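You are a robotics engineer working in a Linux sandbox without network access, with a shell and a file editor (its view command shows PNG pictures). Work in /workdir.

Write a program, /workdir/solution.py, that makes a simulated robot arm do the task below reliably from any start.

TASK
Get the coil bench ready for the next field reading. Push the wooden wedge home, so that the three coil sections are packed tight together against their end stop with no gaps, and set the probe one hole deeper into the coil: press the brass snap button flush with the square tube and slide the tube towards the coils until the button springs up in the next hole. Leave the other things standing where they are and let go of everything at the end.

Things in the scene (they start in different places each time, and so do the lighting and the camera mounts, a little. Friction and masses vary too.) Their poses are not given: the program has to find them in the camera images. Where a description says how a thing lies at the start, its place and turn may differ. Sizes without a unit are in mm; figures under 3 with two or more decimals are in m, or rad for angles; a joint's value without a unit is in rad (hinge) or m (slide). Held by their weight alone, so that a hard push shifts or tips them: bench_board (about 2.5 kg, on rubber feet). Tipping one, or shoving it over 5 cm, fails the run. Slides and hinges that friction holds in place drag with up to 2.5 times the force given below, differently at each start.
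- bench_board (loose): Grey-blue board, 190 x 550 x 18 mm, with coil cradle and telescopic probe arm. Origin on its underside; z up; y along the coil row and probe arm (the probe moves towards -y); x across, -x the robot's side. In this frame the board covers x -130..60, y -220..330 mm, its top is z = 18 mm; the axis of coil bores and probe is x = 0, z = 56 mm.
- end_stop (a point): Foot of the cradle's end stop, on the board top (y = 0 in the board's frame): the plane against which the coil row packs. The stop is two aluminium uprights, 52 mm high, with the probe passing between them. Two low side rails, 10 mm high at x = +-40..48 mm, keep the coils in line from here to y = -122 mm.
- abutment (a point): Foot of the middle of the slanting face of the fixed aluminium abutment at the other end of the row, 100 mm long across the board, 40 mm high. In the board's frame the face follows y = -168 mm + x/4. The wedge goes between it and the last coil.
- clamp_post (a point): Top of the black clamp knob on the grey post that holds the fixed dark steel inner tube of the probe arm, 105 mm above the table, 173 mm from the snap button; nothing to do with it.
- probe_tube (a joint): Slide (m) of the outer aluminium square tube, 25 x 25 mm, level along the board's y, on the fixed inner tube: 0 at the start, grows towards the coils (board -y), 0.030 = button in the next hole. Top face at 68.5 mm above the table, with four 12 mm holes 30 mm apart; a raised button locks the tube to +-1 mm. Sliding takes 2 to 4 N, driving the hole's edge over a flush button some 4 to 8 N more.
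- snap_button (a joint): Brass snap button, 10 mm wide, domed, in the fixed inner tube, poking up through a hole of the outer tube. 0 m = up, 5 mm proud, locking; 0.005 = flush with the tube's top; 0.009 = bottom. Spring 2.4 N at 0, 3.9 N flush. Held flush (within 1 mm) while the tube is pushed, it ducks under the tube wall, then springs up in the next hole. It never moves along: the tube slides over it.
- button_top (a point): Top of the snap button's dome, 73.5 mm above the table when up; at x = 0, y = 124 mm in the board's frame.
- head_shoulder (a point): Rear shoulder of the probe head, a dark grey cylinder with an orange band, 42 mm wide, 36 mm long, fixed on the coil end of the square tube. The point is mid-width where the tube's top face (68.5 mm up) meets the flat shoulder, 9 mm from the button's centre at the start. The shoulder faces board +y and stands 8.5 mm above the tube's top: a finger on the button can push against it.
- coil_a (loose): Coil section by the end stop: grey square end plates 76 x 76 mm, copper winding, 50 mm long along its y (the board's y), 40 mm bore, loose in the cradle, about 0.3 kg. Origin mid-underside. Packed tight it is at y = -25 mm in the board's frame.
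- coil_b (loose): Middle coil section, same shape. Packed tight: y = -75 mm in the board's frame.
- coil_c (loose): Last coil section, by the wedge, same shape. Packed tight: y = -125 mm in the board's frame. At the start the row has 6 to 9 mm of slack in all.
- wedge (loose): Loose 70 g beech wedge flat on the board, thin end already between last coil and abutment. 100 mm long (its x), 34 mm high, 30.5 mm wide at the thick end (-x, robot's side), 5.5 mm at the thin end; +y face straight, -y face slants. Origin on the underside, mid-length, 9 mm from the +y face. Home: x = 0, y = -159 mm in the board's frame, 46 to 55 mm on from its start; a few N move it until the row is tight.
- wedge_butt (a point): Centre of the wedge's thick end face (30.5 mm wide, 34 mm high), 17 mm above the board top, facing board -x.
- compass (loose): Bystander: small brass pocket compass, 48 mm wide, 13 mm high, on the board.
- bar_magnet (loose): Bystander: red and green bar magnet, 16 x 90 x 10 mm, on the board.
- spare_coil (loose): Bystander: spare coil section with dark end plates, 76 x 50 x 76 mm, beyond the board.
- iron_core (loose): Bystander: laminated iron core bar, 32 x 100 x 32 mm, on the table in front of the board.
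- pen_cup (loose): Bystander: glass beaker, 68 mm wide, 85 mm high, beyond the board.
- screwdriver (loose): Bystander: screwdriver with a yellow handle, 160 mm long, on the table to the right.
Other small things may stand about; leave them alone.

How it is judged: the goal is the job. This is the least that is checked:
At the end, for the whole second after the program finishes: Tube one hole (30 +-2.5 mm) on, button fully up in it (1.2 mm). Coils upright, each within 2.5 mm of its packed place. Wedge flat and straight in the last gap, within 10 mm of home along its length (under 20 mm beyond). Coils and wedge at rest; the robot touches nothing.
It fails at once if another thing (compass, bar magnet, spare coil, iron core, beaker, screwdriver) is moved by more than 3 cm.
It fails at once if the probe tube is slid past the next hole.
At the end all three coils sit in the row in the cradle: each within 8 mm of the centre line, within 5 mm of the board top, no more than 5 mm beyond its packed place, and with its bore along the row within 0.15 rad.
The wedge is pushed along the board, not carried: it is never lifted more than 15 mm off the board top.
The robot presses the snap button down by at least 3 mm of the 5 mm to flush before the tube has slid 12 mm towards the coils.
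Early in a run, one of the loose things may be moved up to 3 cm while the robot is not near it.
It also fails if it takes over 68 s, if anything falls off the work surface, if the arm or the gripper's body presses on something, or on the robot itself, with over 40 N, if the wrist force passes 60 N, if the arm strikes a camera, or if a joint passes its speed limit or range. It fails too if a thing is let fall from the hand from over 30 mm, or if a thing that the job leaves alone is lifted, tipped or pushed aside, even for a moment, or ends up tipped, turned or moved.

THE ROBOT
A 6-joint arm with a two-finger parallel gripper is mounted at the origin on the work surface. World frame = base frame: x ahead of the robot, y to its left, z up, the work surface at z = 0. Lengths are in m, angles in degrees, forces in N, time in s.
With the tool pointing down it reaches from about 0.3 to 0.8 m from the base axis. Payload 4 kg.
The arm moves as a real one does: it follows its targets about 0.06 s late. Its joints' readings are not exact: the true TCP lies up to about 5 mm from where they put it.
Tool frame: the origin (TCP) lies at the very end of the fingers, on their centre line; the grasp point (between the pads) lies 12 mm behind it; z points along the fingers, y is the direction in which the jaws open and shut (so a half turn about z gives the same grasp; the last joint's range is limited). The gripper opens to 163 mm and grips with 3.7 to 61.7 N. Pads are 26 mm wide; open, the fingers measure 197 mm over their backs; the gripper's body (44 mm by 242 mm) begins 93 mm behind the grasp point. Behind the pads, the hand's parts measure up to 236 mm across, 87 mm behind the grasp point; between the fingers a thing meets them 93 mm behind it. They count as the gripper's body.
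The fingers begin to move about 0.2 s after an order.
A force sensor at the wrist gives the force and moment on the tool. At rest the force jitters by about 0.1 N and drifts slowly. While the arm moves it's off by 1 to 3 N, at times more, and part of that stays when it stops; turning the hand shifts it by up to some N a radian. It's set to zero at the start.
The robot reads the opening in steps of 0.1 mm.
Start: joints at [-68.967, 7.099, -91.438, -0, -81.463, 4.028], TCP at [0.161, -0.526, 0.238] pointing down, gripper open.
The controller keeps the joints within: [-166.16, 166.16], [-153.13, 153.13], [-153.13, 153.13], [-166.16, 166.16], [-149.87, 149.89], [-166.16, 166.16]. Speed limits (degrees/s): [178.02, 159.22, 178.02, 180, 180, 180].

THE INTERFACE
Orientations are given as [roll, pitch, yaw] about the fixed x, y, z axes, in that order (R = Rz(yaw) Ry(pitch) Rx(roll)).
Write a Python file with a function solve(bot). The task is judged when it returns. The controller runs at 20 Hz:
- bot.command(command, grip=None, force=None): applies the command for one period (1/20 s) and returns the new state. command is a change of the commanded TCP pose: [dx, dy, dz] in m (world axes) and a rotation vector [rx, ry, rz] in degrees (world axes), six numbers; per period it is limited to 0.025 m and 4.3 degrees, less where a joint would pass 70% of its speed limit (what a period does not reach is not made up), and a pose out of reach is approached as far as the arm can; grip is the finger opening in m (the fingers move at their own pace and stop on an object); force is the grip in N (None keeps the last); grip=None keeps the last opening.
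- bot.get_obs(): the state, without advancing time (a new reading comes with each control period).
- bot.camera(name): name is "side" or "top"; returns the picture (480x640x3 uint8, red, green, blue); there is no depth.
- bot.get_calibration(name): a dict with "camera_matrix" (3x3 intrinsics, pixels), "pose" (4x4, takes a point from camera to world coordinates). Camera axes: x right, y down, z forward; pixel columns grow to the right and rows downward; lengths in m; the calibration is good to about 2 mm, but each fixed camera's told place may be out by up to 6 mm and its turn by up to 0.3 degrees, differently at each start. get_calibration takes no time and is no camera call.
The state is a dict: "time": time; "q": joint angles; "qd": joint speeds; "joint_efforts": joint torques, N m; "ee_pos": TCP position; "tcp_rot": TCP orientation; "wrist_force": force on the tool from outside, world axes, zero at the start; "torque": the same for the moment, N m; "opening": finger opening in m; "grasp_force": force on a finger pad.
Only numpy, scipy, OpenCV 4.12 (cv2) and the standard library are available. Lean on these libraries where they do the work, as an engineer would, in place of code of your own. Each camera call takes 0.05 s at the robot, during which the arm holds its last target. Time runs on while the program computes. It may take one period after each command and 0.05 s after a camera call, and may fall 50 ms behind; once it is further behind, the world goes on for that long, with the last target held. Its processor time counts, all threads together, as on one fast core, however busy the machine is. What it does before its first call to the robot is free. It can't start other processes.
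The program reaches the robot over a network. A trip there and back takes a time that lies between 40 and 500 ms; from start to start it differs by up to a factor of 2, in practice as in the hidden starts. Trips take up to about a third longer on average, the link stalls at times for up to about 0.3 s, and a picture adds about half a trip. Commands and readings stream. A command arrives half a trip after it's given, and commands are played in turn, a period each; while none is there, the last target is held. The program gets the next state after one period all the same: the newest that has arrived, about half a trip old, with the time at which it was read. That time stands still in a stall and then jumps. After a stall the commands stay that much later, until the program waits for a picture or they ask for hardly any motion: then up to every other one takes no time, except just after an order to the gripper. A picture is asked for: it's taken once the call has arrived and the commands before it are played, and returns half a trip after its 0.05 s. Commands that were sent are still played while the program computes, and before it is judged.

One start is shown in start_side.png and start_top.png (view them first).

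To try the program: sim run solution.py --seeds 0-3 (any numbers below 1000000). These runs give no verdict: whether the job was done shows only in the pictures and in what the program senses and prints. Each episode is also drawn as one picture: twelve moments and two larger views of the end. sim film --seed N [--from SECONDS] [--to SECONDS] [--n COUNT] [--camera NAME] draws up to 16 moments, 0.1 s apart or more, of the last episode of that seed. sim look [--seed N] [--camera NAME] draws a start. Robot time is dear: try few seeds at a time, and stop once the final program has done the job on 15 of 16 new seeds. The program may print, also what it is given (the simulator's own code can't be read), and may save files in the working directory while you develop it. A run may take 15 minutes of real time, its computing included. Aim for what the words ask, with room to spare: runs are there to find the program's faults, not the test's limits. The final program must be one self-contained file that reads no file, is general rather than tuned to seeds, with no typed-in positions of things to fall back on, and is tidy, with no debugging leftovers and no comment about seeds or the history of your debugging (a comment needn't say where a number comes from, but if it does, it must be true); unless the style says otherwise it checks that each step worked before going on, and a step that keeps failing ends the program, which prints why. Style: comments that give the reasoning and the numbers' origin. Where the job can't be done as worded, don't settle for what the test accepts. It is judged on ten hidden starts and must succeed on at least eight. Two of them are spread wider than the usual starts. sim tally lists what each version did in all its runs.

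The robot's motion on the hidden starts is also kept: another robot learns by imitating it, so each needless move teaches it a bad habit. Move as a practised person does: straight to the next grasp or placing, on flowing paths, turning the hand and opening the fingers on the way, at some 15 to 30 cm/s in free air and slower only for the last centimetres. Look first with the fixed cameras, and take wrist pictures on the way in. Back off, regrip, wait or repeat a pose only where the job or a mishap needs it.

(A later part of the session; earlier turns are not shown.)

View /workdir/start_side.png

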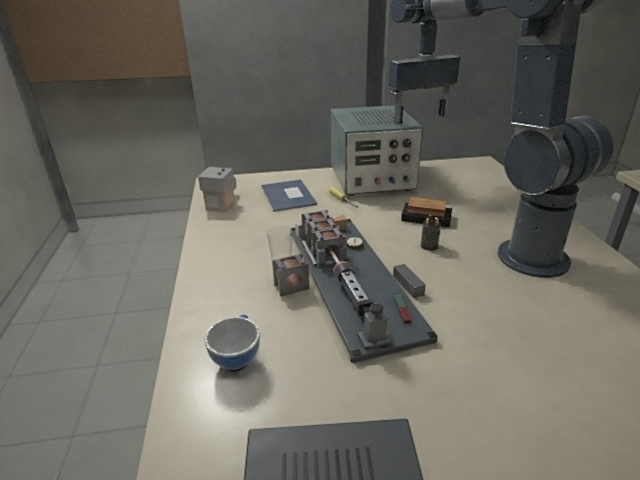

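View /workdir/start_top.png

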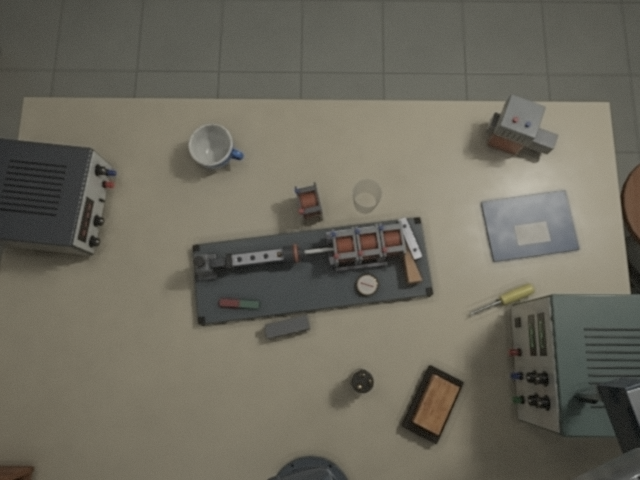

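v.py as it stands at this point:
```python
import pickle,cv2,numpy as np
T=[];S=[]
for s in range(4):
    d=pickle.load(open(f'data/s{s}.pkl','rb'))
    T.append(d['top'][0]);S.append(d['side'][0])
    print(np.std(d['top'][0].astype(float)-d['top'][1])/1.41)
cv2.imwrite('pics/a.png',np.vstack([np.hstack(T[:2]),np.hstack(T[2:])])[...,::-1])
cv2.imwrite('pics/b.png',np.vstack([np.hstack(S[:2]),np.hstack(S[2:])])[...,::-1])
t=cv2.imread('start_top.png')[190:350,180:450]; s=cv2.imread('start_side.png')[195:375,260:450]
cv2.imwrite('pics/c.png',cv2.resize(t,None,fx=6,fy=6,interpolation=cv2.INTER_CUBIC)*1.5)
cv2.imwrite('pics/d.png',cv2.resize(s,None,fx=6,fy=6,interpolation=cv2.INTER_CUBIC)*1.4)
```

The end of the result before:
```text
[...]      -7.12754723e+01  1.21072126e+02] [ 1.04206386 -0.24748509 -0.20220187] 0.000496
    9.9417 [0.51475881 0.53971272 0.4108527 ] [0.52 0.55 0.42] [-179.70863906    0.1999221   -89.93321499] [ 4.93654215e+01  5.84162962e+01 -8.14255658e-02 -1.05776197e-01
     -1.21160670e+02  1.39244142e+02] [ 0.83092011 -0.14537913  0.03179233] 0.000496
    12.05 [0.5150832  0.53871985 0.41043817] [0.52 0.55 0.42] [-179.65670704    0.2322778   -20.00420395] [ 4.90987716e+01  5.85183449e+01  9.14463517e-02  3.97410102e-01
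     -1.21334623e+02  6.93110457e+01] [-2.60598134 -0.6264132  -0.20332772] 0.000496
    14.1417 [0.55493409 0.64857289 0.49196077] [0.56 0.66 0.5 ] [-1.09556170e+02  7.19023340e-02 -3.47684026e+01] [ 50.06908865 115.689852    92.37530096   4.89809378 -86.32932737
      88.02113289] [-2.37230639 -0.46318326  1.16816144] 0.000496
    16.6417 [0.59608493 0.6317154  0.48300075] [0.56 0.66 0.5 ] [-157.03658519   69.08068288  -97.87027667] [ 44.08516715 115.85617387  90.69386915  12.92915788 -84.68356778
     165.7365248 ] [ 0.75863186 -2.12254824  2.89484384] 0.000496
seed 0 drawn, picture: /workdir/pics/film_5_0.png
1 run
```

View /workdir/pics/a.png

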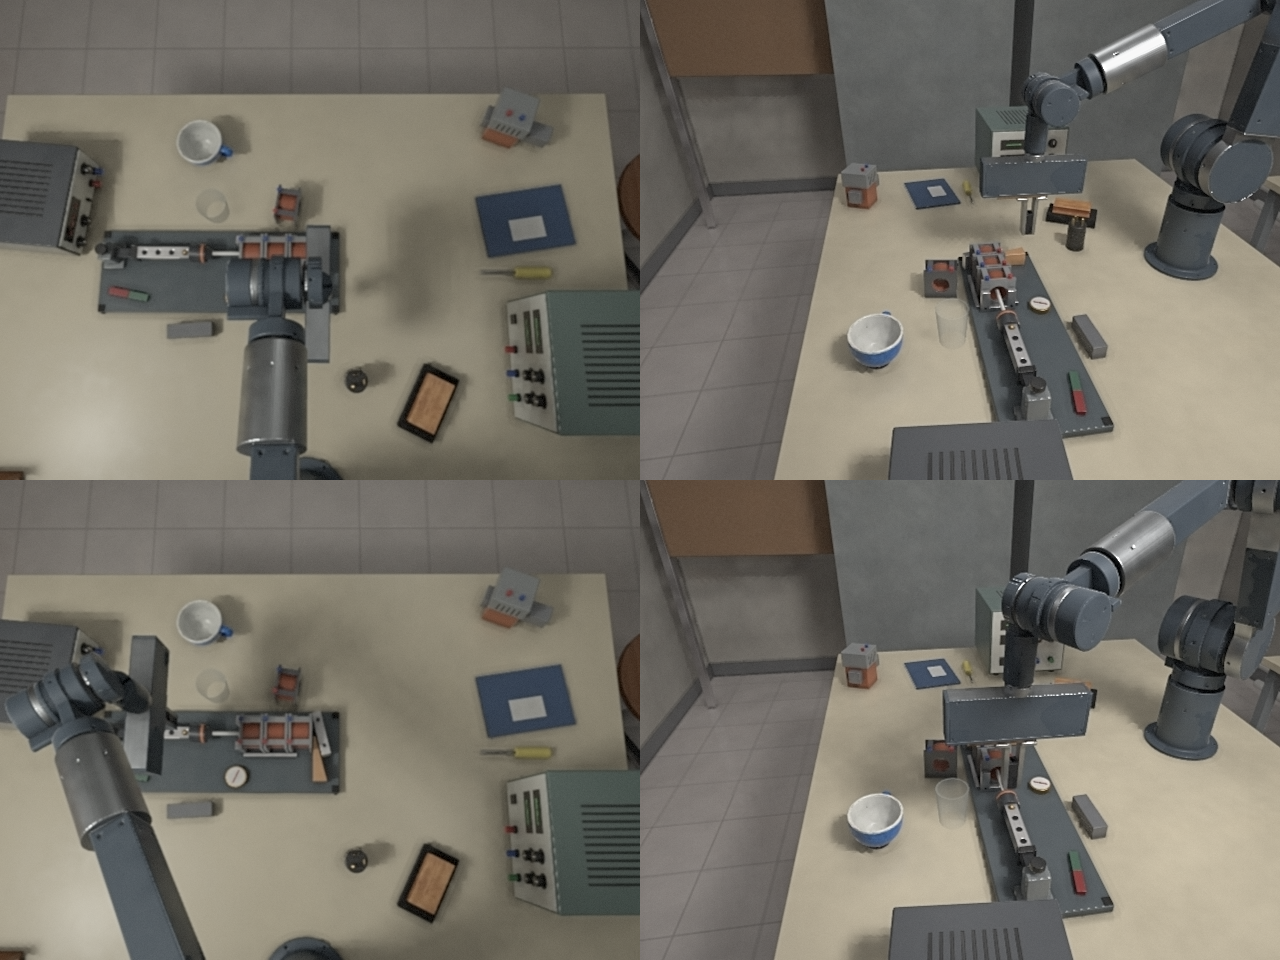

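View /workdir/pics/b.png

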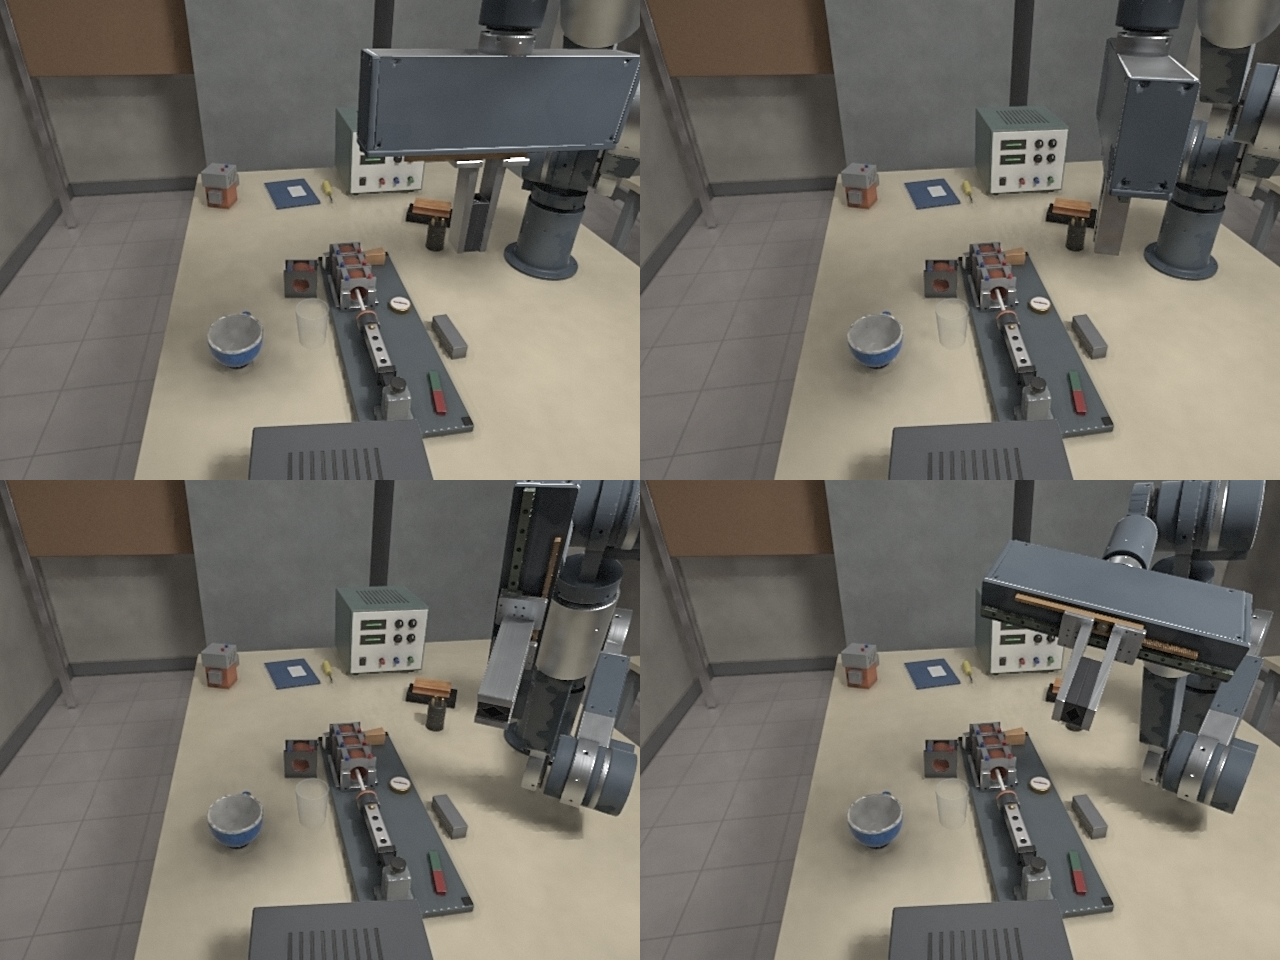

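```bash
cd /workdir; cat > v.py <<'E'
import pickle,cv2,numpy as np
from scipy.spatial.transform import Rotation as Ro
o,c=pickle.load(open('data/hand.pkl','rb'))
def proj(cal,P):
    T=cal['pose'];q=(P-T[:3,3])@T[:3,:3];q=q@cal['camera_matrix'].T;return (q[...,:2]/q[...,2:]).astype(np.float32)
def view(i,f,cam='side'):
    s=o[i]['s'];R=Ro.from_euler('xyz',s['tcp_rot'],degrees=True).as_matrix()
    a,b=np.meshgrid(np.arange(-300,300)*1e-4,np.arange(-300,300)*1e-4)
    P=np.stack(f(a,b),-1)@R.T+s['ee_pos']
    im=cv2.remap(o[i][cam],proj(c[cam],P),None,cv2.INTER_CUBIC)
    im=((im/255)**.6*255).astype(np.uint8); im[::50,::50]=255
    im[298:302,298:302]=(255,0,0)
    return im
cv2.imwrite('pics/a.png',np.vstack([np.hstack([view(7,lambda a,b:(b,a,0*a)),view(8,lambda a,b:(b,a,0*a))]),
np.hstack([view(5,lambda a,b:(0*a-.013,a,b-.02)),cv2.resize(((o[8]['side'][120:270,370:520]/255)**.6*255).astype(np.uint8),(600,600),interpolation=cv2.INTER_CUBIC)])])[...,::-1])
E
python3 v.py
```

View /workdir/pics/a.png

View /workdir/pics/film_5_0.png

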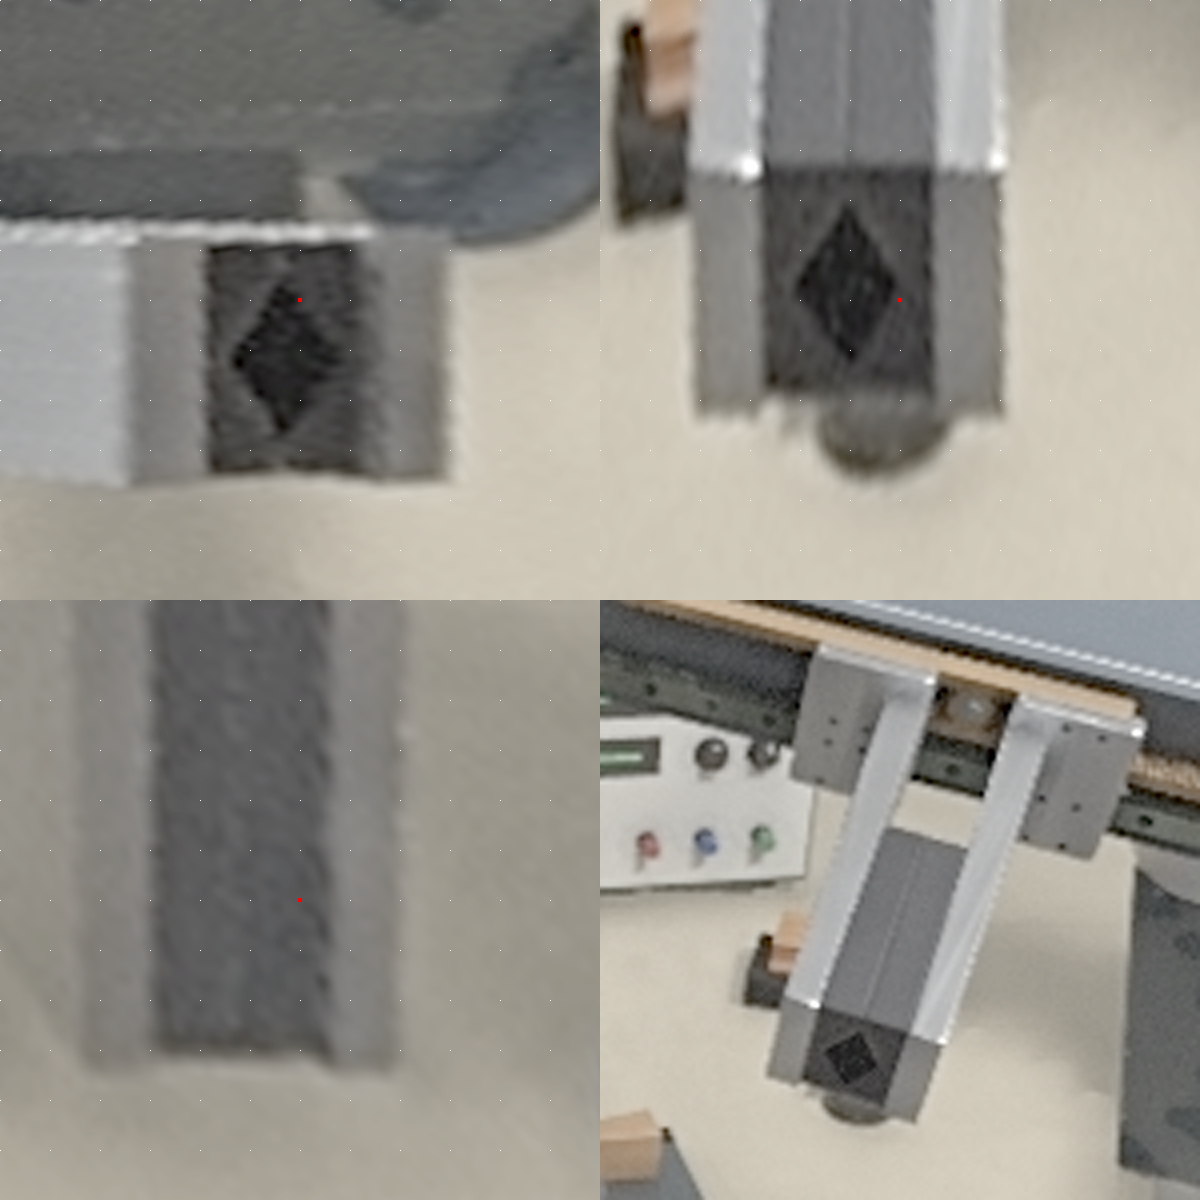

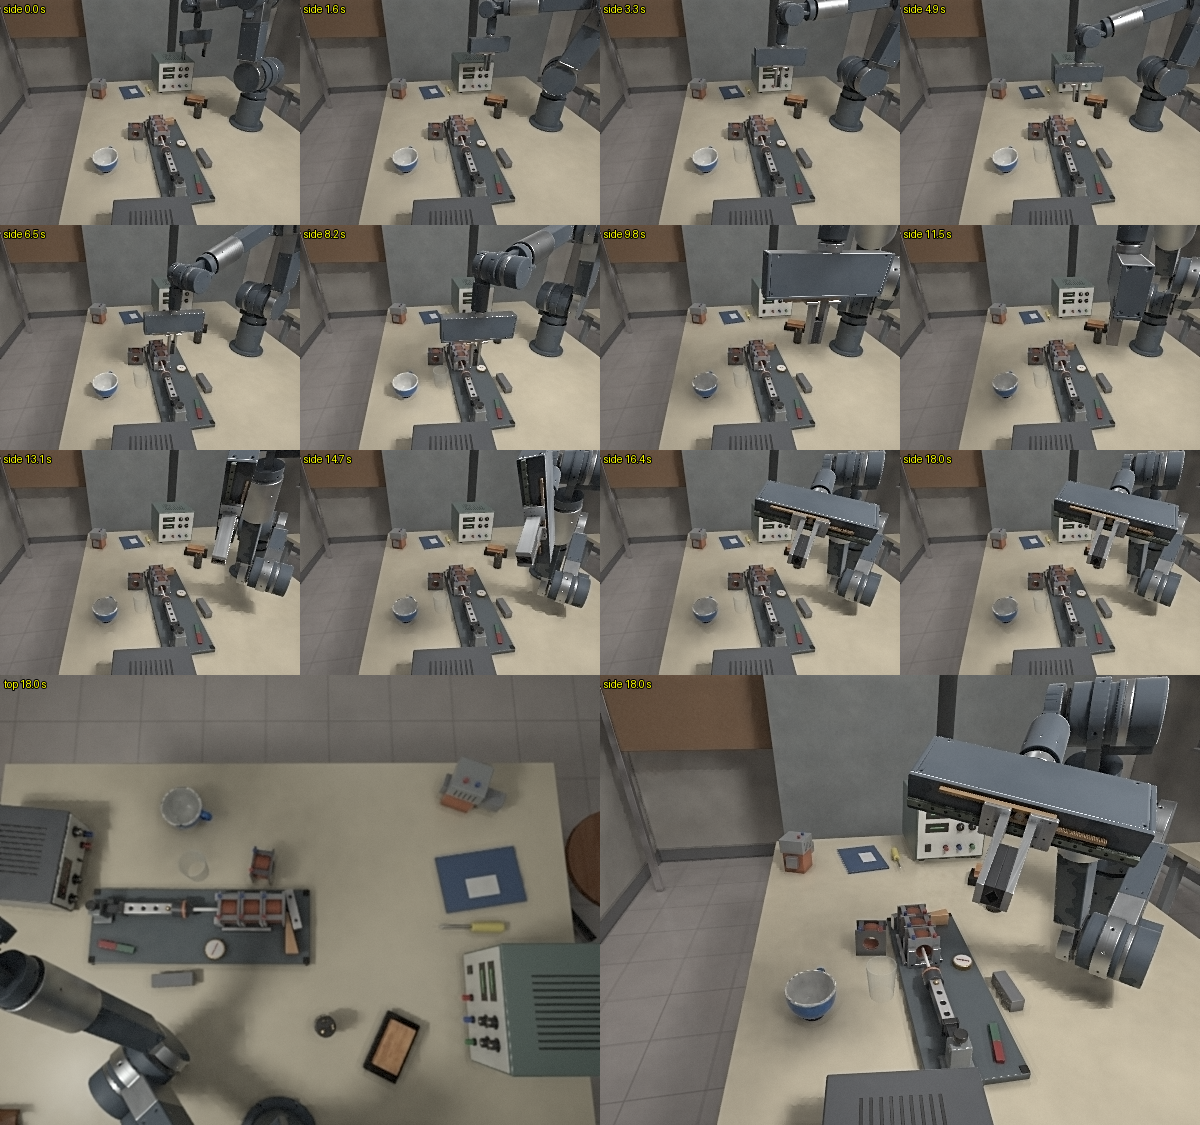

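```bash
cd /workdir; cat > cap3.py <<'E'
import numpy as np, pickle, cv2
def solve(bot):
    d={c:[bot.camera(c)] for c in ('top','side')}
    for c in ('top','side'): d[c+'_cal']=bot.get_calibration(c)
    f=lambda i:(lambda g:cv2.GaussianBlur(g,(0,0),1)-cv2.GaussianBlur(g,(0,0),5))(np.log(i.astype('f4')+10))
    prev=f(d['top'][0]);L=[]
    while bot.get_obs()['time']<9:
        for k in range(6): bot.command(np.zeros(6))
        im=bot.camera('top');g=f(im);m=np.abs(g-prev).max(2)>.15;prev=g
        if m.sum()>8: L.append((bot.get_obs()['time'],int(m.sum()),np.argwhere(m).mean(0).round().tolist()))
    d['top'].append(im);d['side'].append(bot.camera('side'))
    n=int(abs(d['top_cal']['pose'][0][3])*1e6);print(n,L)
    pickle.dump(d,open('/workdir/data/w%d.pkl'%n,'wb'))
E
sim run cap3.py --seeds 4-11 | grep -v -e peaks -e printed
```

```text
seed 4: ran (10.92 s)
    316286 [(0.775, 47, [382.0, 356.0]), (1.2583, 38, [393.0, 379.0]), (1.7333, 33, [364.0, 383.0]), (2.1833, 30, [384.0, 313.0]), (2.6583, 58, [389.0, 347.0]), (3.1167, 35, [391.0, 419.0]), (3.575, 42, [379.0, 401.0]), (4.2167, 29, [384.0, 388.0]), (4.7083, 23, [380.0, 419.0]), (5.1667, 32, [389.0, 439.0]), (5.6417, 49, [383.0, 441.0]), (6.1083, 63, [388.0, 422.0]), (6.5667, 43, [396.0, 386.0]), (7.05, 49, [394.0, 398.0]), (7.5083, 53, [354.0, 396.0]), (7.9917, 51, [368.0, 375.0]), (8.45, 23, [393.0, 410.0]), (8.9333, 26, [391.0, 406.0]), (9.4083, 31, [390.0, 419.0])]
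seed 5: ran (10.92 s)
    325184 [(0.9, 111, [334.0, 484.0]), (1.3583, 77, [346.0, 485.0]), (1.8083, 114, [317.0, 485.0]), (2.2583, 96, [322.0, 441.0]), (2.7, 116, [327.0, 460.0]), (3.1417, 129, [312.0, 468.0]), (3.5833, 101, [314.0, 489.0]), (4.025, 92, [333.0, 448.0]), (4.4667, 87, [315.0, 480.0]), (4.9417, 120, [338.0, 507.0]), (5.3917, 156, [333.0, 420.0]), (5.8417, 157, [338.0, 426.0]), (6.2833, 117, [337.0, 418.0]), (6.7167, 129, [341.0, 465.0]), (7.1417, 111, [342.0, 495.0]), (7.5917, 98, [334.0, 444.0]), (8.0417, 90, [355.0, 407.0]), (8.5083, 96, [314.0, 434.0]), (8.95, 132, [308.0, 478.0]), (9.4417, 85, [334.0, 473.0])]
seed 6: ran (10.66 s)
    352350 []
seed 7: ran (10.87 s)
    312027 [(0.725, 140, [404.0, 432.0]), (1.175, 151, [396.0, 407.0]), (1.6333, 92, [403.0, 411.0]), (2.0833, 95, [385.0, 395.0]), (2.5417, 118, [391.0, 384.0]), (2.9917, 117, [415.0, 388.0]), (3.4583, 143, [403.0, 363.0]), (3.925, 168, [416.0, 389.0]), (4.3583, 159, [405.0, 403.0]), (4.8333, 160, [395.0, 346.0]), (5.2833, 146, [414.0, 368.0]), (5.725, 119, [403.0, 382.0]), (6.1833, 120, [405.0, 378.0]), (6.6333, 163, [411.0, 407.0]), (7.0833, 125, [397.0, 386.0]), (7.5667, 130, [397.0, 395.0]), (8.0417, 139, [401.0, 374.0]), (8.4833, 103, [409.0, 396.0]), (8.95, 139, [403.0, 379.0]), (9.3917, 112, [407.0, 414.0])]
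seed 8: ran (11.09 s)
    347183 [(0.9417, 63, [396.0, 461.0]), (1.4583, 43, [387.0, 419.0]), (1.9583, 62, [400.0, 441.0]), (2.6417, 76, [391.0, 435.0]), (3.1583, 46, [400.0, 429.0]), (3.75, 50, [396.0, 462.0]), (4.2667, 83, [398.0, 448.0]), (4.7917, 64, [398.0, 454.0]), (5.2917, 61, [392.0, 451.0]), (5.8083, 98, [396.0, 422.0]), (6.35, 64, [393.0, 446.0]), (6.875, 102, [395.0, 433.0]), (7.4, 76, [388.0, 452.0]), (7.9417, 74, [390.0, 432.0]), (8.4583, 70, [390.0, 445.0]), (8.9917, 85, [393.0, 442.0]), (9.5, 42, [396.0, 458.0])]
seed 9: ran (10.67 s)
    325596 [(0.7167, 131, [358.0, 477.0]), (1.1917, 138, [323.0, 487.0]), (1.6583, 149, [339.0, 481.0]), (2.1333, 130, [359.0, 489.0]), (2.5917, 128, [336.0, 458.0]), (3.0667, 125, [353.0, 492.0]), (3.525, 150, [360.0, 483.0]), (3.9917, 144, [353.0, 468.0]), (4.475, 144, [352.0, 506.0]), (4.95, 189, [371.0, 469.0]), (5.4083, 157, [369.0, 468.0]), (5.8833, 135, [352.0, 471.0]), (6.3417, 125, [335.0, 462.0]), (6.8083, 127, [338.0, 452.0]), (7.2833, 123, [329.0, 452.0]), (7.7583, 97, [340.0, 470.0]), (8.2167, 120, [344.0, 459.0]), (8.7, 161, [340.0, 440.0]), (9.175, 183, [343.0, 464.0])]
seed 10: ran (10.93 s)
    352037 [(0.8167, 42, [348.0, 568.0]), (1.3333, 45, [305.0, 582.0]), (1.8167, 67, [311.0, 603.0]), (2.325, 61, [305.0, 573.0]), (2.8083, 42, [348.0, 620.0]), (3.2917, 64, [322.0, 577.0]), (3.8083, 34, [274.0, 623.0]), (4.325, 58, [300.0, 566.0]), (4.7917, 52, [332.0, 553.0]), (5.3417, 48, [331.0, 549.0]), (5.8583, 37, [354.0, 593.0]), (6.3667, 38, [347.0, 587.0]), (6.9, 42, [322.0, 625.0]), (7.4, 61, [344.0, 566.0]), (7.8833, 61, [298.0, 582.0]), (8.3667, 61, [312.0, 576.0]), (8.8917, 48, [350.0, 609.0]), (9.3667, 50, [347.0, 593.0])]
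seed 11: ran (10.97 s)
    322192 [(0.8167, 69, [405.0, 458.0]), (1.2917, 66, [393.0, 428.0]), (1.7917, 38, [353.0, 382.0]), (2.325, 50, [376.0, 411.0]), (2.8167, 56, [385.0, 429.0]), (3.2917, 69, [391.0, 431.0]), (3.975, 34, [394.0, 428.0]), (4.475, 38, [386.0, 442.0]), (4.9667, 35, [379.0, 413.0]), (5.45, 32, [387.0, 416.0]), (5.9583, 36, [379.0, 416.0]), (6.4417, 36, [374.0, 422.0]), (6.9583, 42, [385.0, 419.0]), (7.4667, 29, [379.0, 407.0]), (7.9667, 32, [384.0, 424.0]), (8.4583, 52, [395.0, 423.0]), (8.9583, 61, [386.0, 414.0]), (9.4583, 50, [386.0, 421.0])]
seed 4 drawn, picture: /workdir/pics/film_13_4.png
seed 5 drawn, picture: /workdir/pics/film_13_5.png
seed 6 drawn, picture: /workdir/pics/film_13_6.png
seed 7 drawn, picture: /workdir/pics/film_13_7.png
seed 8 drawn, picture: /workdir/pics/film_13_8.png
seed 9 drawn, picture: /workdir/pics/film_13_9.png
seed 10 drawn, picture: /workdir/pics/film_13_10.png
seed 11 drawn, picture: /workdir/pics/film_13_11.png
8 run
```

```bash
cd /workdir; i=4; for n in 316286 325184 352350 312027 347183 325596 352037 322192; do mv data/w$n.pkl data/s$i.pkl; i=$((i+1)); done; cat > v.py <<'E'
import pickle,cv2,numpy as np
T=[]
for s in range(4,12):
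    d=pickle.load(open(f'data/s{s}.pkl','rb'))
    a,b=d['top']
    T.append(np.hstack([a[120:400,60:560],cv2.convertScaleAbs(cv2.absdiff(a,b),alpha=4)[120:400,60:560]]))
cv2.imwrite('pics/a.png',np.vstack([np.hstack(T[i:i+2]) for i in range(0,8,2)])[...,::-1])
E
python3 v.py
```

View /workdir/pics/a.png

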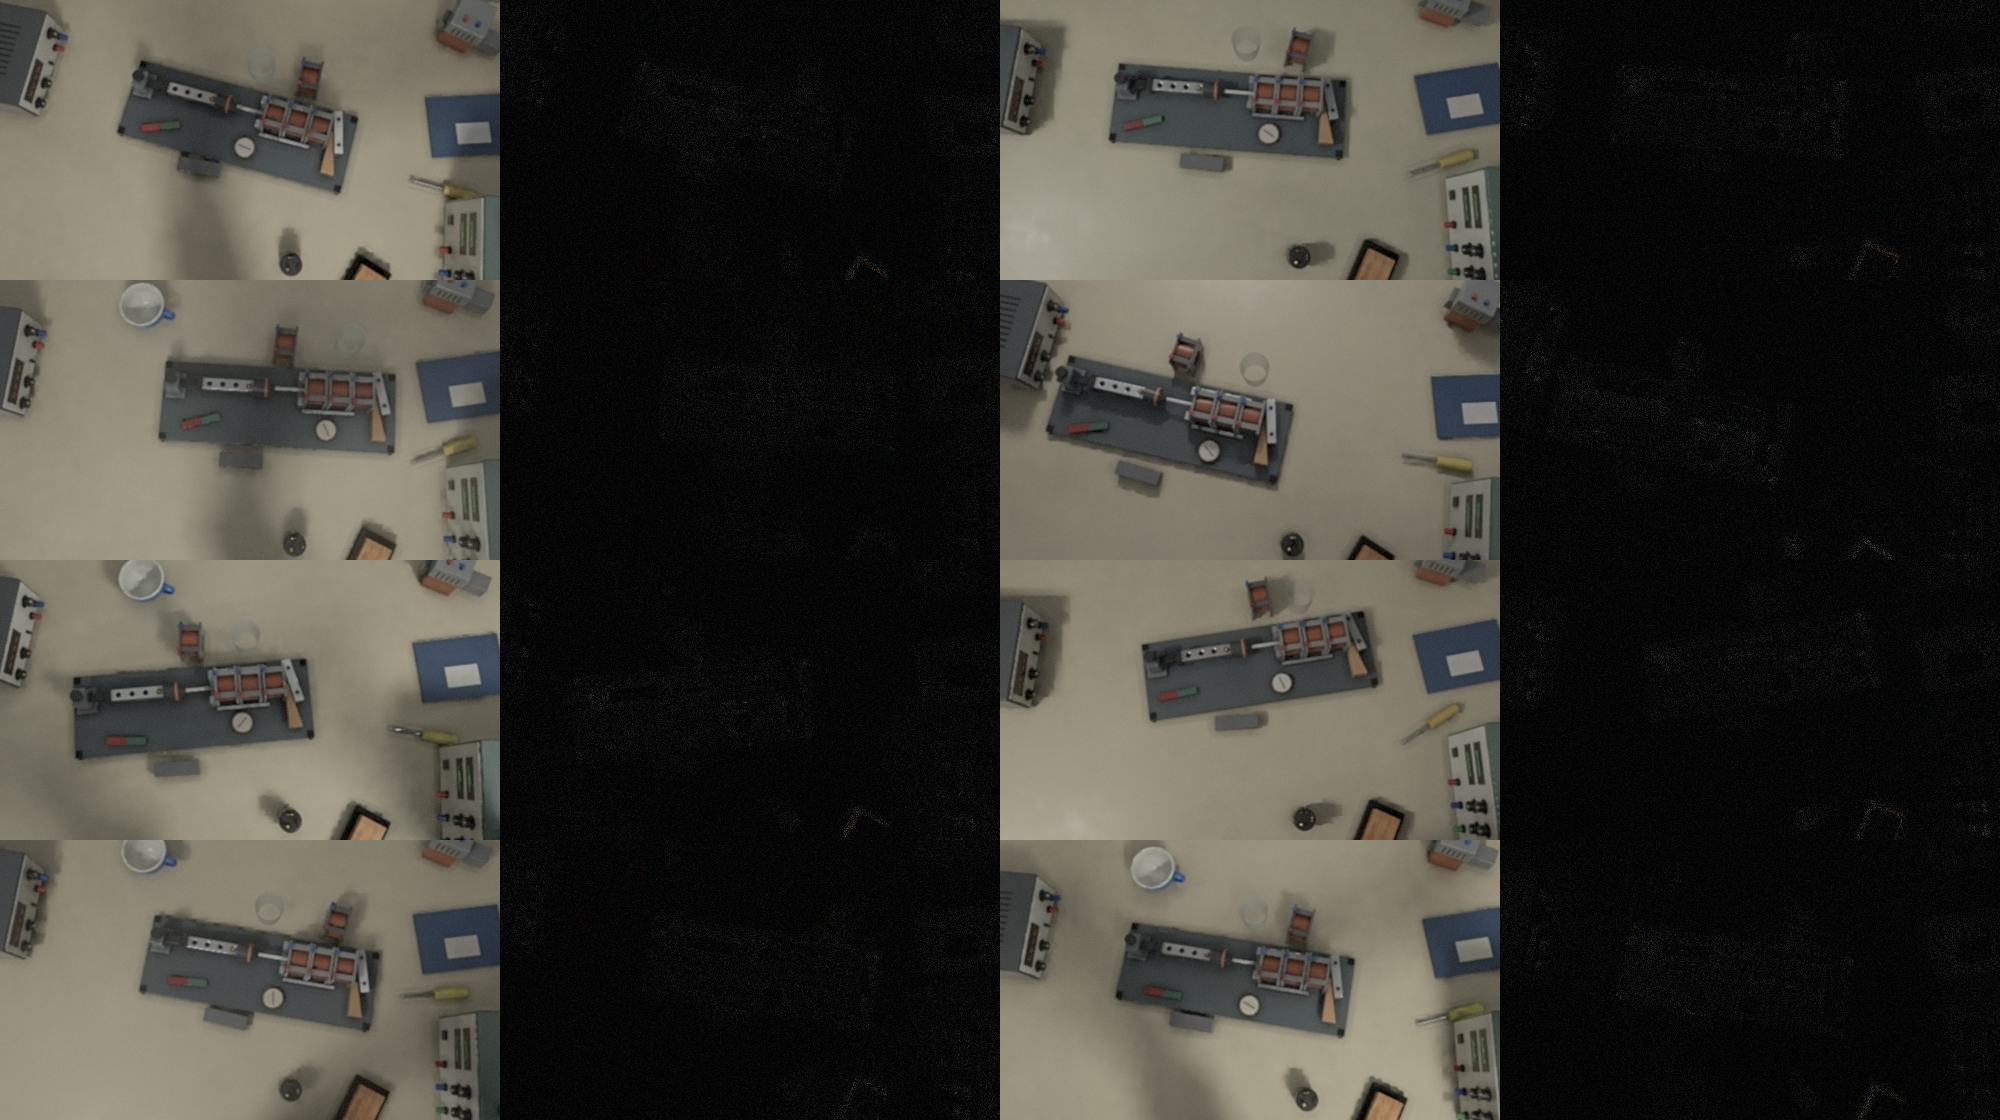

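```bash
cd /workdir; cat > per.py <<'E'
import cv2
import numpy as np
from scipy.ndimage import map_coordinates
from scipy.optimize import least_squares
from scipy.spatial.transform import Rotation

BOARD_LO, BOARD_HI = np.array([-130., -220., 0.]), np.array([60., 330., 18.])
BOARD_TOP = 18.0
TUBE_TOP = 68.5
BUTTON_Y = 124.0
PITCH = 30.0

class Failure(Exception):
    pass

def turn(yaw):
    return Rotation.from_euler("z", yaw, degrees=True).as_matrix()

def to_world(pose, points):
    return np.asarray(points, float) @ turn(pose[3]).T + pose[:3]

def plane(xs, ys, z):
    x, y = np.meshgrid(xs, ys, indexing="ij")
    return np.stack([x, y, np.full(x.shape, z)], -1).astype(float)

class View:
    def __init__(self, calibration):
        self.K = np.asarray(calibration["camera_matrix"])
        self.axes = np.asarray(calibration["pose"])[:3, :3]
        self.eye = np.asarray(calibration["pose"])[:3, 3] * 1000
        self.board = np.zeros(4)
        self.image = None
    def pixels(self, points, board=None):
        world = to_world(self.board if board is None else board, points)
        rays = (world - self.eye) @ (self.axes @ self.K.T)
        return rays[..., :2] / rays[..., 2:]
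    def colours(self, pixels):
        return cv2.remap(self.image, pixels.astype(np.float32), None, cv2.INTER_CUBIC, borderMode=cv2.BORDER_REPLICATE)
    def sample(self, points, board=None):
        return self.colours(self.pixels(points, board))
    def eye_on_board(self):
        return (self.eye - self.board[:3]) @ turn(self.board[3])

def board_likeness(rgb):
    r,g,b=np.moveaxis(rgb+5,-1,0)
    return np.log(r)

def search_board(view, xs, ys, yaws):
    cell=xs[1]-xs[0]
    rgb = view.sample(plane(xs, ys, BOARD_TOP), np.zeros(4))
    red = rgb[...,0]
    table=np.percentile(red,70)
    dark = np.clip((0.75*table-red)/(0.25*table),0,1).astype(np.float32)
    mid=(BOARD_LO+BOARD_HI)/2; half=(BOARD_HI-BOARD_LO)/2
    o=np.arange(-55,56)*cell
    g=plane(o,o,0)
    best=(-1,)
    for yaw in yaws:
        out=(np.abs(g@turn(yaw))-half)[...,:2].max(-1)
        inner=(out<0)&(out>-30); ring=(out>0)&(out<24)
        k=(inner/inner.sum()-ring/ring.sum()).astype(np.float32)
        _,sc,_,(j,i)=cv2.minMaxLoc(cv2.filter2D(dark,-1,k))
        if sc>best[0]: best=(sc,np.r_[np.array([xs[i],ys[j],mid[2]])-turn(yaw)@mid,yaw])
    return best

def box_outline(view, lo, hi, spacing):
    """Points along the silhouette of a box, and the outward normals of the silhouette in the image."""
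    corners = np.array([[x, y, z] for x in (lo[0], hi[0]) for y in (lo[1], hi[1]) for z in (lo[2], hi[2])])
    uv = view.pixels(corners)
    hull = cv2.convexHull(uv.astype(np.float32), returnPoints=False).ravel()
    points, normals = [], []
    for a, b in zip(hull, np.roll(hull, -1)):
        along = np.linspace(corners[a], corners[b], int(np.linalg.norm(corners[b] - corners[a]) / spacing) + 1)[1:-1]
        du, dv = (uv[b] - uv[a]) / np.linalg.norm(uv[b] - uv[a])
        points.append(along)
        normals.append(np.tile([dv, -du], (len(along), 1)))
    return np.vstack(points), np.vstack(normals)

def fit_board(view, reaches):
    for reach in reaches:
        points, normals = box_outline(view, BOARD_LO, BOARD_HI, 8)
        steps = np.arange(-reach - 0.5, reach + 0.6, 0.25)
        uv = view.pixels(points)
        red = view.colours(uv[:, None] + steps[:, None] * normals[:, None])[..., 0]
        red=np.sqrt(np.maximum(red,0))
        rise = red[:, 4:] - red[:, :-4]
        found = uv + steps[2:-2][rise.argmax(1), None] * normals
        clear = rise.max(1) > 0.7
        def misfit(pose):
            return np.r_[((view.pixels(points, pose) - found) * normals).sum(1)[clear], pose[2] / 8]
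        fit = least_squares(misfit, view.board, loss="cauchy", f_scale=max(reach / 6,.3), ftol=1e-3, x_scale=[1,1,1,.3])
        view.board = fit.x
    return np.sum(np.abs(fit.fun[:-1]) < 0.8) / len(points)
E
cat > v.py <<'E'
import pickle,time
from per import *
cv2.setNumThreads(1)
T=[];W=[]
for s in range(12):
    d=pickle.load(open(f'data/s{s}.pkl','rb'))
    top,side=View(d['top_cal']),View(d['side_cal'])
    top.image=d['top'][0].astype('f4');side.image=d['side'][0].astype('f4')
    t=time.process_time()
    sc,top.board=search_board(top,np.arange(200,850,6),np.arange(-520,640,6),np.arange(-42,43,3));c=top.board.copy()
    t1=time.process_time()
    a=fit_board(top,(6,3,1.5));side.board=top.board.copy();b=fit_board(side,(10,4,1.5))
    B=[0,124,68.5]
    print(s,round(sc,2),c.round(1),top.board.round(1),side.board.round(1),round(a,2),round(b,2),(to_world(top.board,B)-to_world(side.board,B)).round(1),round(t1-t,3),round(time.process_time()-t1,3))
    r=[]
    for v in(top,side):
        im=v.sample(plane(np.arange(25,-25,-.4),np.arange(250,60,-.4),68.5))*1.4
        for y in (115,124,154,184,214): cv2.circle(im,(int((250-y)/.4),62),1,(255,0,0),-1)
        r.append(im)
    for v in(top,side):
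        im=v.sample(plane(np.arange(-130,60,.6),np.arange(-205,-130,.6),52)).transpose(1,0,2)*1.4
        r.append(im)
    T.append(np.hstack(r))
cv2.imwrite('pics/a.png',np.vstack(T)[...,::-1].clip(0,255).astype('u1'))
E
OPENBLAS_NUM_THREADS=1 python3 v.py
```

View /workdir/pics/a.png

```text
0 0.66 [541. 133.   0.   0.] [540.2 143.9  -4.2  -0.7] [ 5.402e+02  1.470e+02  7.900e+00 -3.000e-01] 0.86 0.62 [  0.8  -3.1 -12.1] 0.075 0.017
1 0.68 [531.2 151.2   0.    9. ] [535.6 156.2  -8.5   9.7] [532.  134.2 -14.3  10.3] 0.57 0.64 [ 4.8 22.2  5.8] 0.067 0.015
2 0.74 [574.  -99.8   0.   -9. ] [579.4 -90.3  -5.5  -9.4] [ 578.  -100.   -14.9   -9.2] 0.89 0.94 [1.8 9.6 9.4] 0.066 0.013
3 0.62 [555.8 -39.1   0.    3. ] [555.5 -36.4  -1.1   1.7] [550.7 -45.4 -10.9   1.7] 0.63 0.79 [4.9 9.  9.9] 0.065 0.013
4 0.67 [586.  -21.8   0.   -9. ] [585.5 -18.7 -10.9  -9.8] [589.2 -18.5 -12.8  -9.4] 0.73 0.75 [-2.9 -0.3  1.9] 0.064 0.013
5 0.79 [619.1 -20.4   0.   -6. ] [625.4 -12.8 -15.3  -5.2] [628.1  -8.5   8.7  -4.8] 0.87 0.73 [ -1.9  -4.4 -24. ] 0.065 0.014
6 0.65 [ 598.1 -132.8    0.    -3. ] [ 597.8 -132.9   -6.7   -2.6] [ 594.4 -143.   -11.4   -3. ] 0.69 0.83 [ 2.5 10.1  4.7] 0.066 0.013
7 0.69 [529.1 135.6   0.   -6. ] [530.6 136.4   2.4  -6.1] [534.5 135.3  -8.   -6.1] 0.6 0.72 [-3.8  1.1 10.3] 0.064 0.015
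8 0.74 [546.6  65.    0.    6. ] [547.1  63.7  -6.5   6.5] [538.5  51.6  -6.6   6.6] 0.79 0.72 [ 8.6 12.2  0.1] 0.064 0.013
9 0.82 [666.6 -79.    0.    6. ] [668.4 -73.6 -10.1   6.3] [ 6.685e+02 -6.680e+01 -3.000e-01  6.800e+00] 0.91 0.71 [ 1.  -6.6 -9.8] 0.063 0.013
10 0.69 [550.  -99.8   0.   -9. ] [551.1 -95.7  -7.1  -8.3] [ 547.6 -100.5  -10.2   -7.9] 0.61 0.71 [4.2 4.7 3.1] 0.064 0.011
11 0.67 [556.   -9.8   0.   -9. ] [554.7  -9.4  -8.3  -9.9] [564.  -20.3  -5.  -10. ] 0.74 0.81 [-9.6 10.9 -3.3] 0.065 0.013
```

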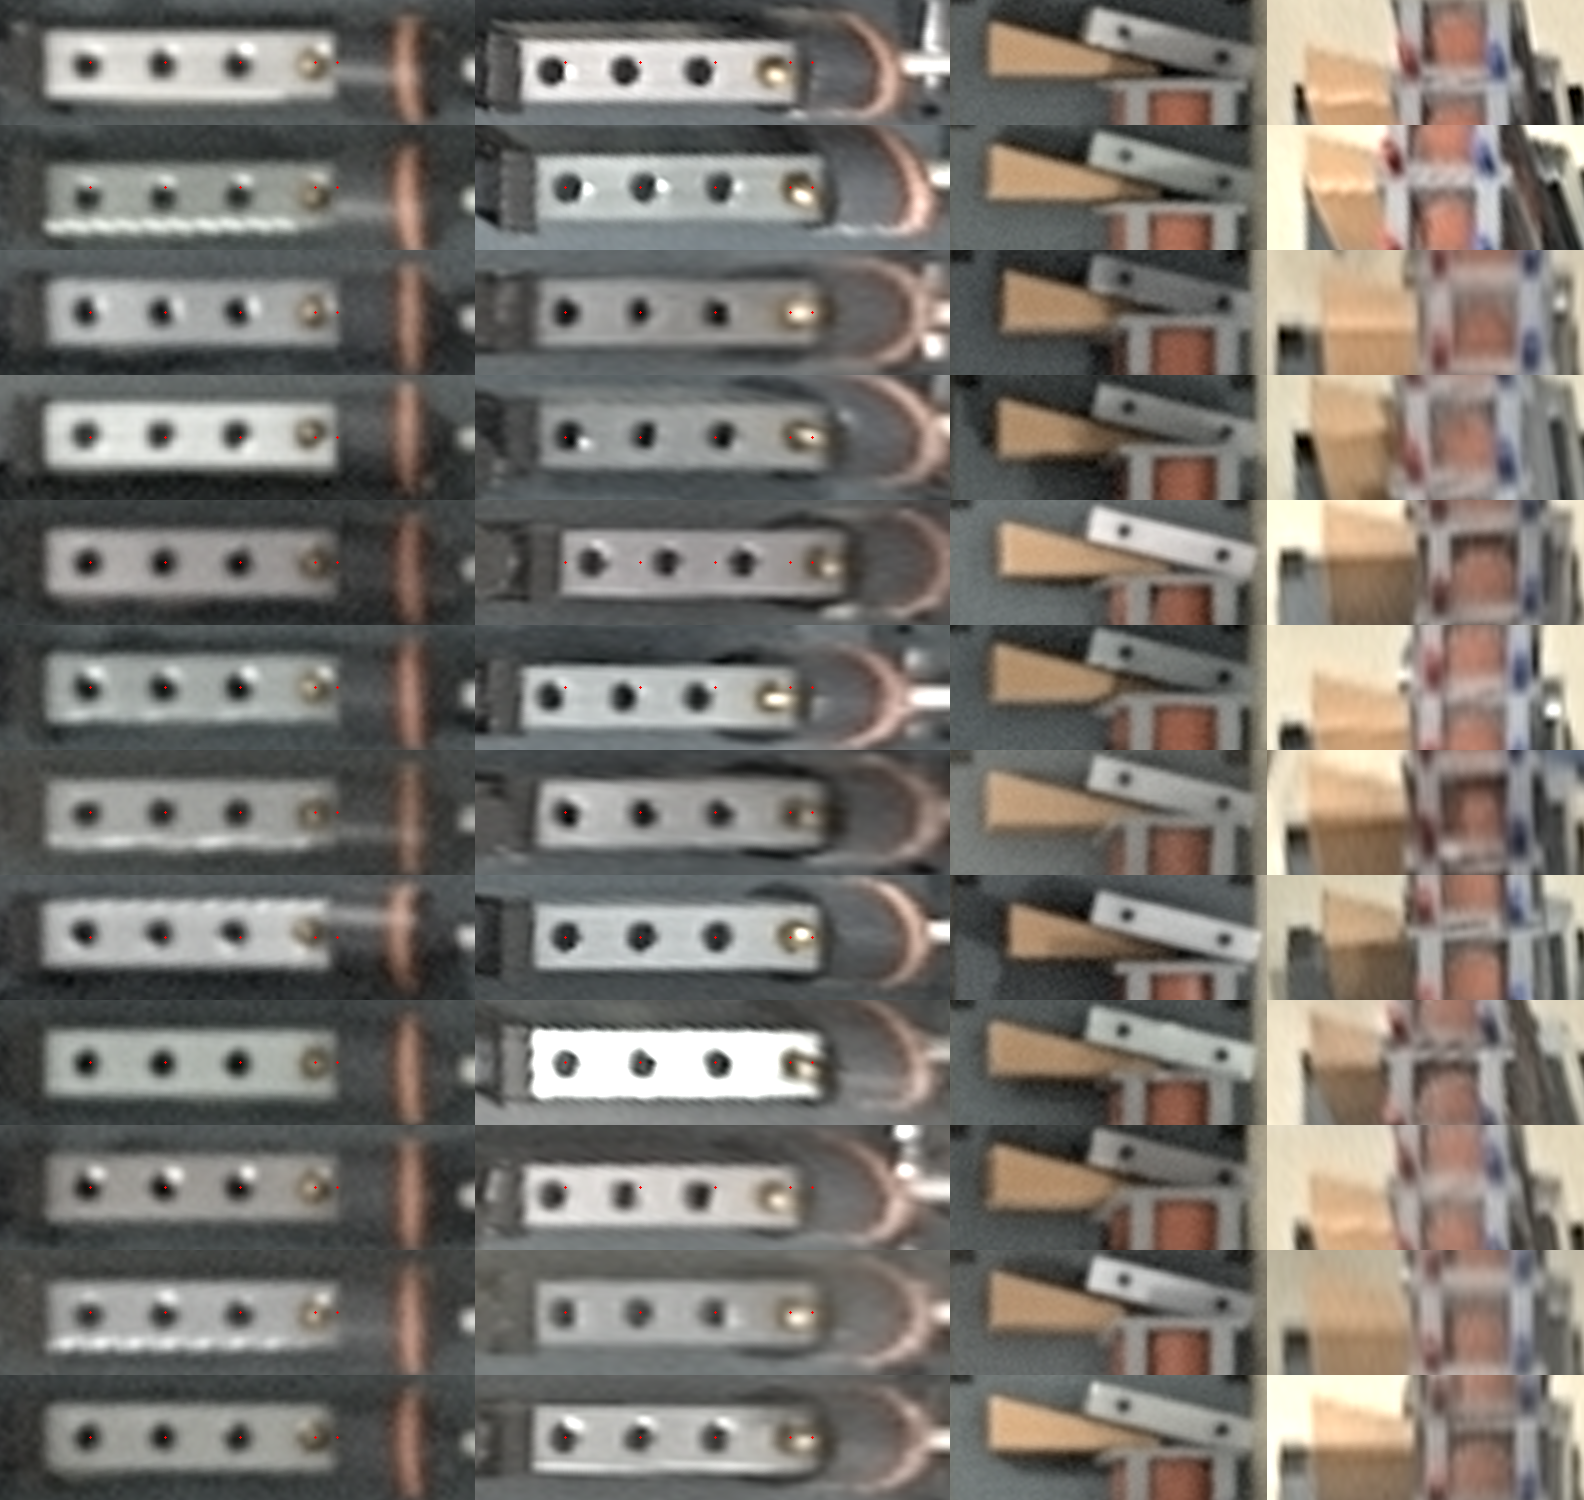

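```bash
cd /workdir; cat > v.py <<'E'
import pickle
from per import *
o,c=pickle.load(open('data/hand.pkl','rb'))
def view(i,cam,P):
    v=View(c[cam]);v.image=o[i][cam].astype('f4')
    s=o[i]['s'];R=Rotation.from_euler('xyz',s['tcp_rot'],degrees=True).as_matrix()@Rotation.from_euler('xyz',[180,0,-90],degrees=True).as_matrix().T
    im=v.sample(P@R.T+s['ee_pos']*1000).clip(0,255)
    im=((im/255)**.6*255).astype(np.uint8); im[::20,::20]=(255,0,0);im[::100,:]=im[::100,:]*.7;im[:,::100]=im[:,::100]*.7
    return im
F=plane(np.arange(250,-50,-.5),np.arange(150,-150,-.5),22)[...,[1,2,0]]
Tp=plane(np.arange(150,-150,-.5),np.arange(150,-150,-.5),180)
cv2.imwrite('pics/a.png',np.vstack([np.hstack([view(i,'side',F) for i in(2,4,5)]),np.hstack([view(i,'top',Tp) for i in(2,4,1)])])[...,::-1])
E
python3 v.py
```

View /workdir/pics/a.png

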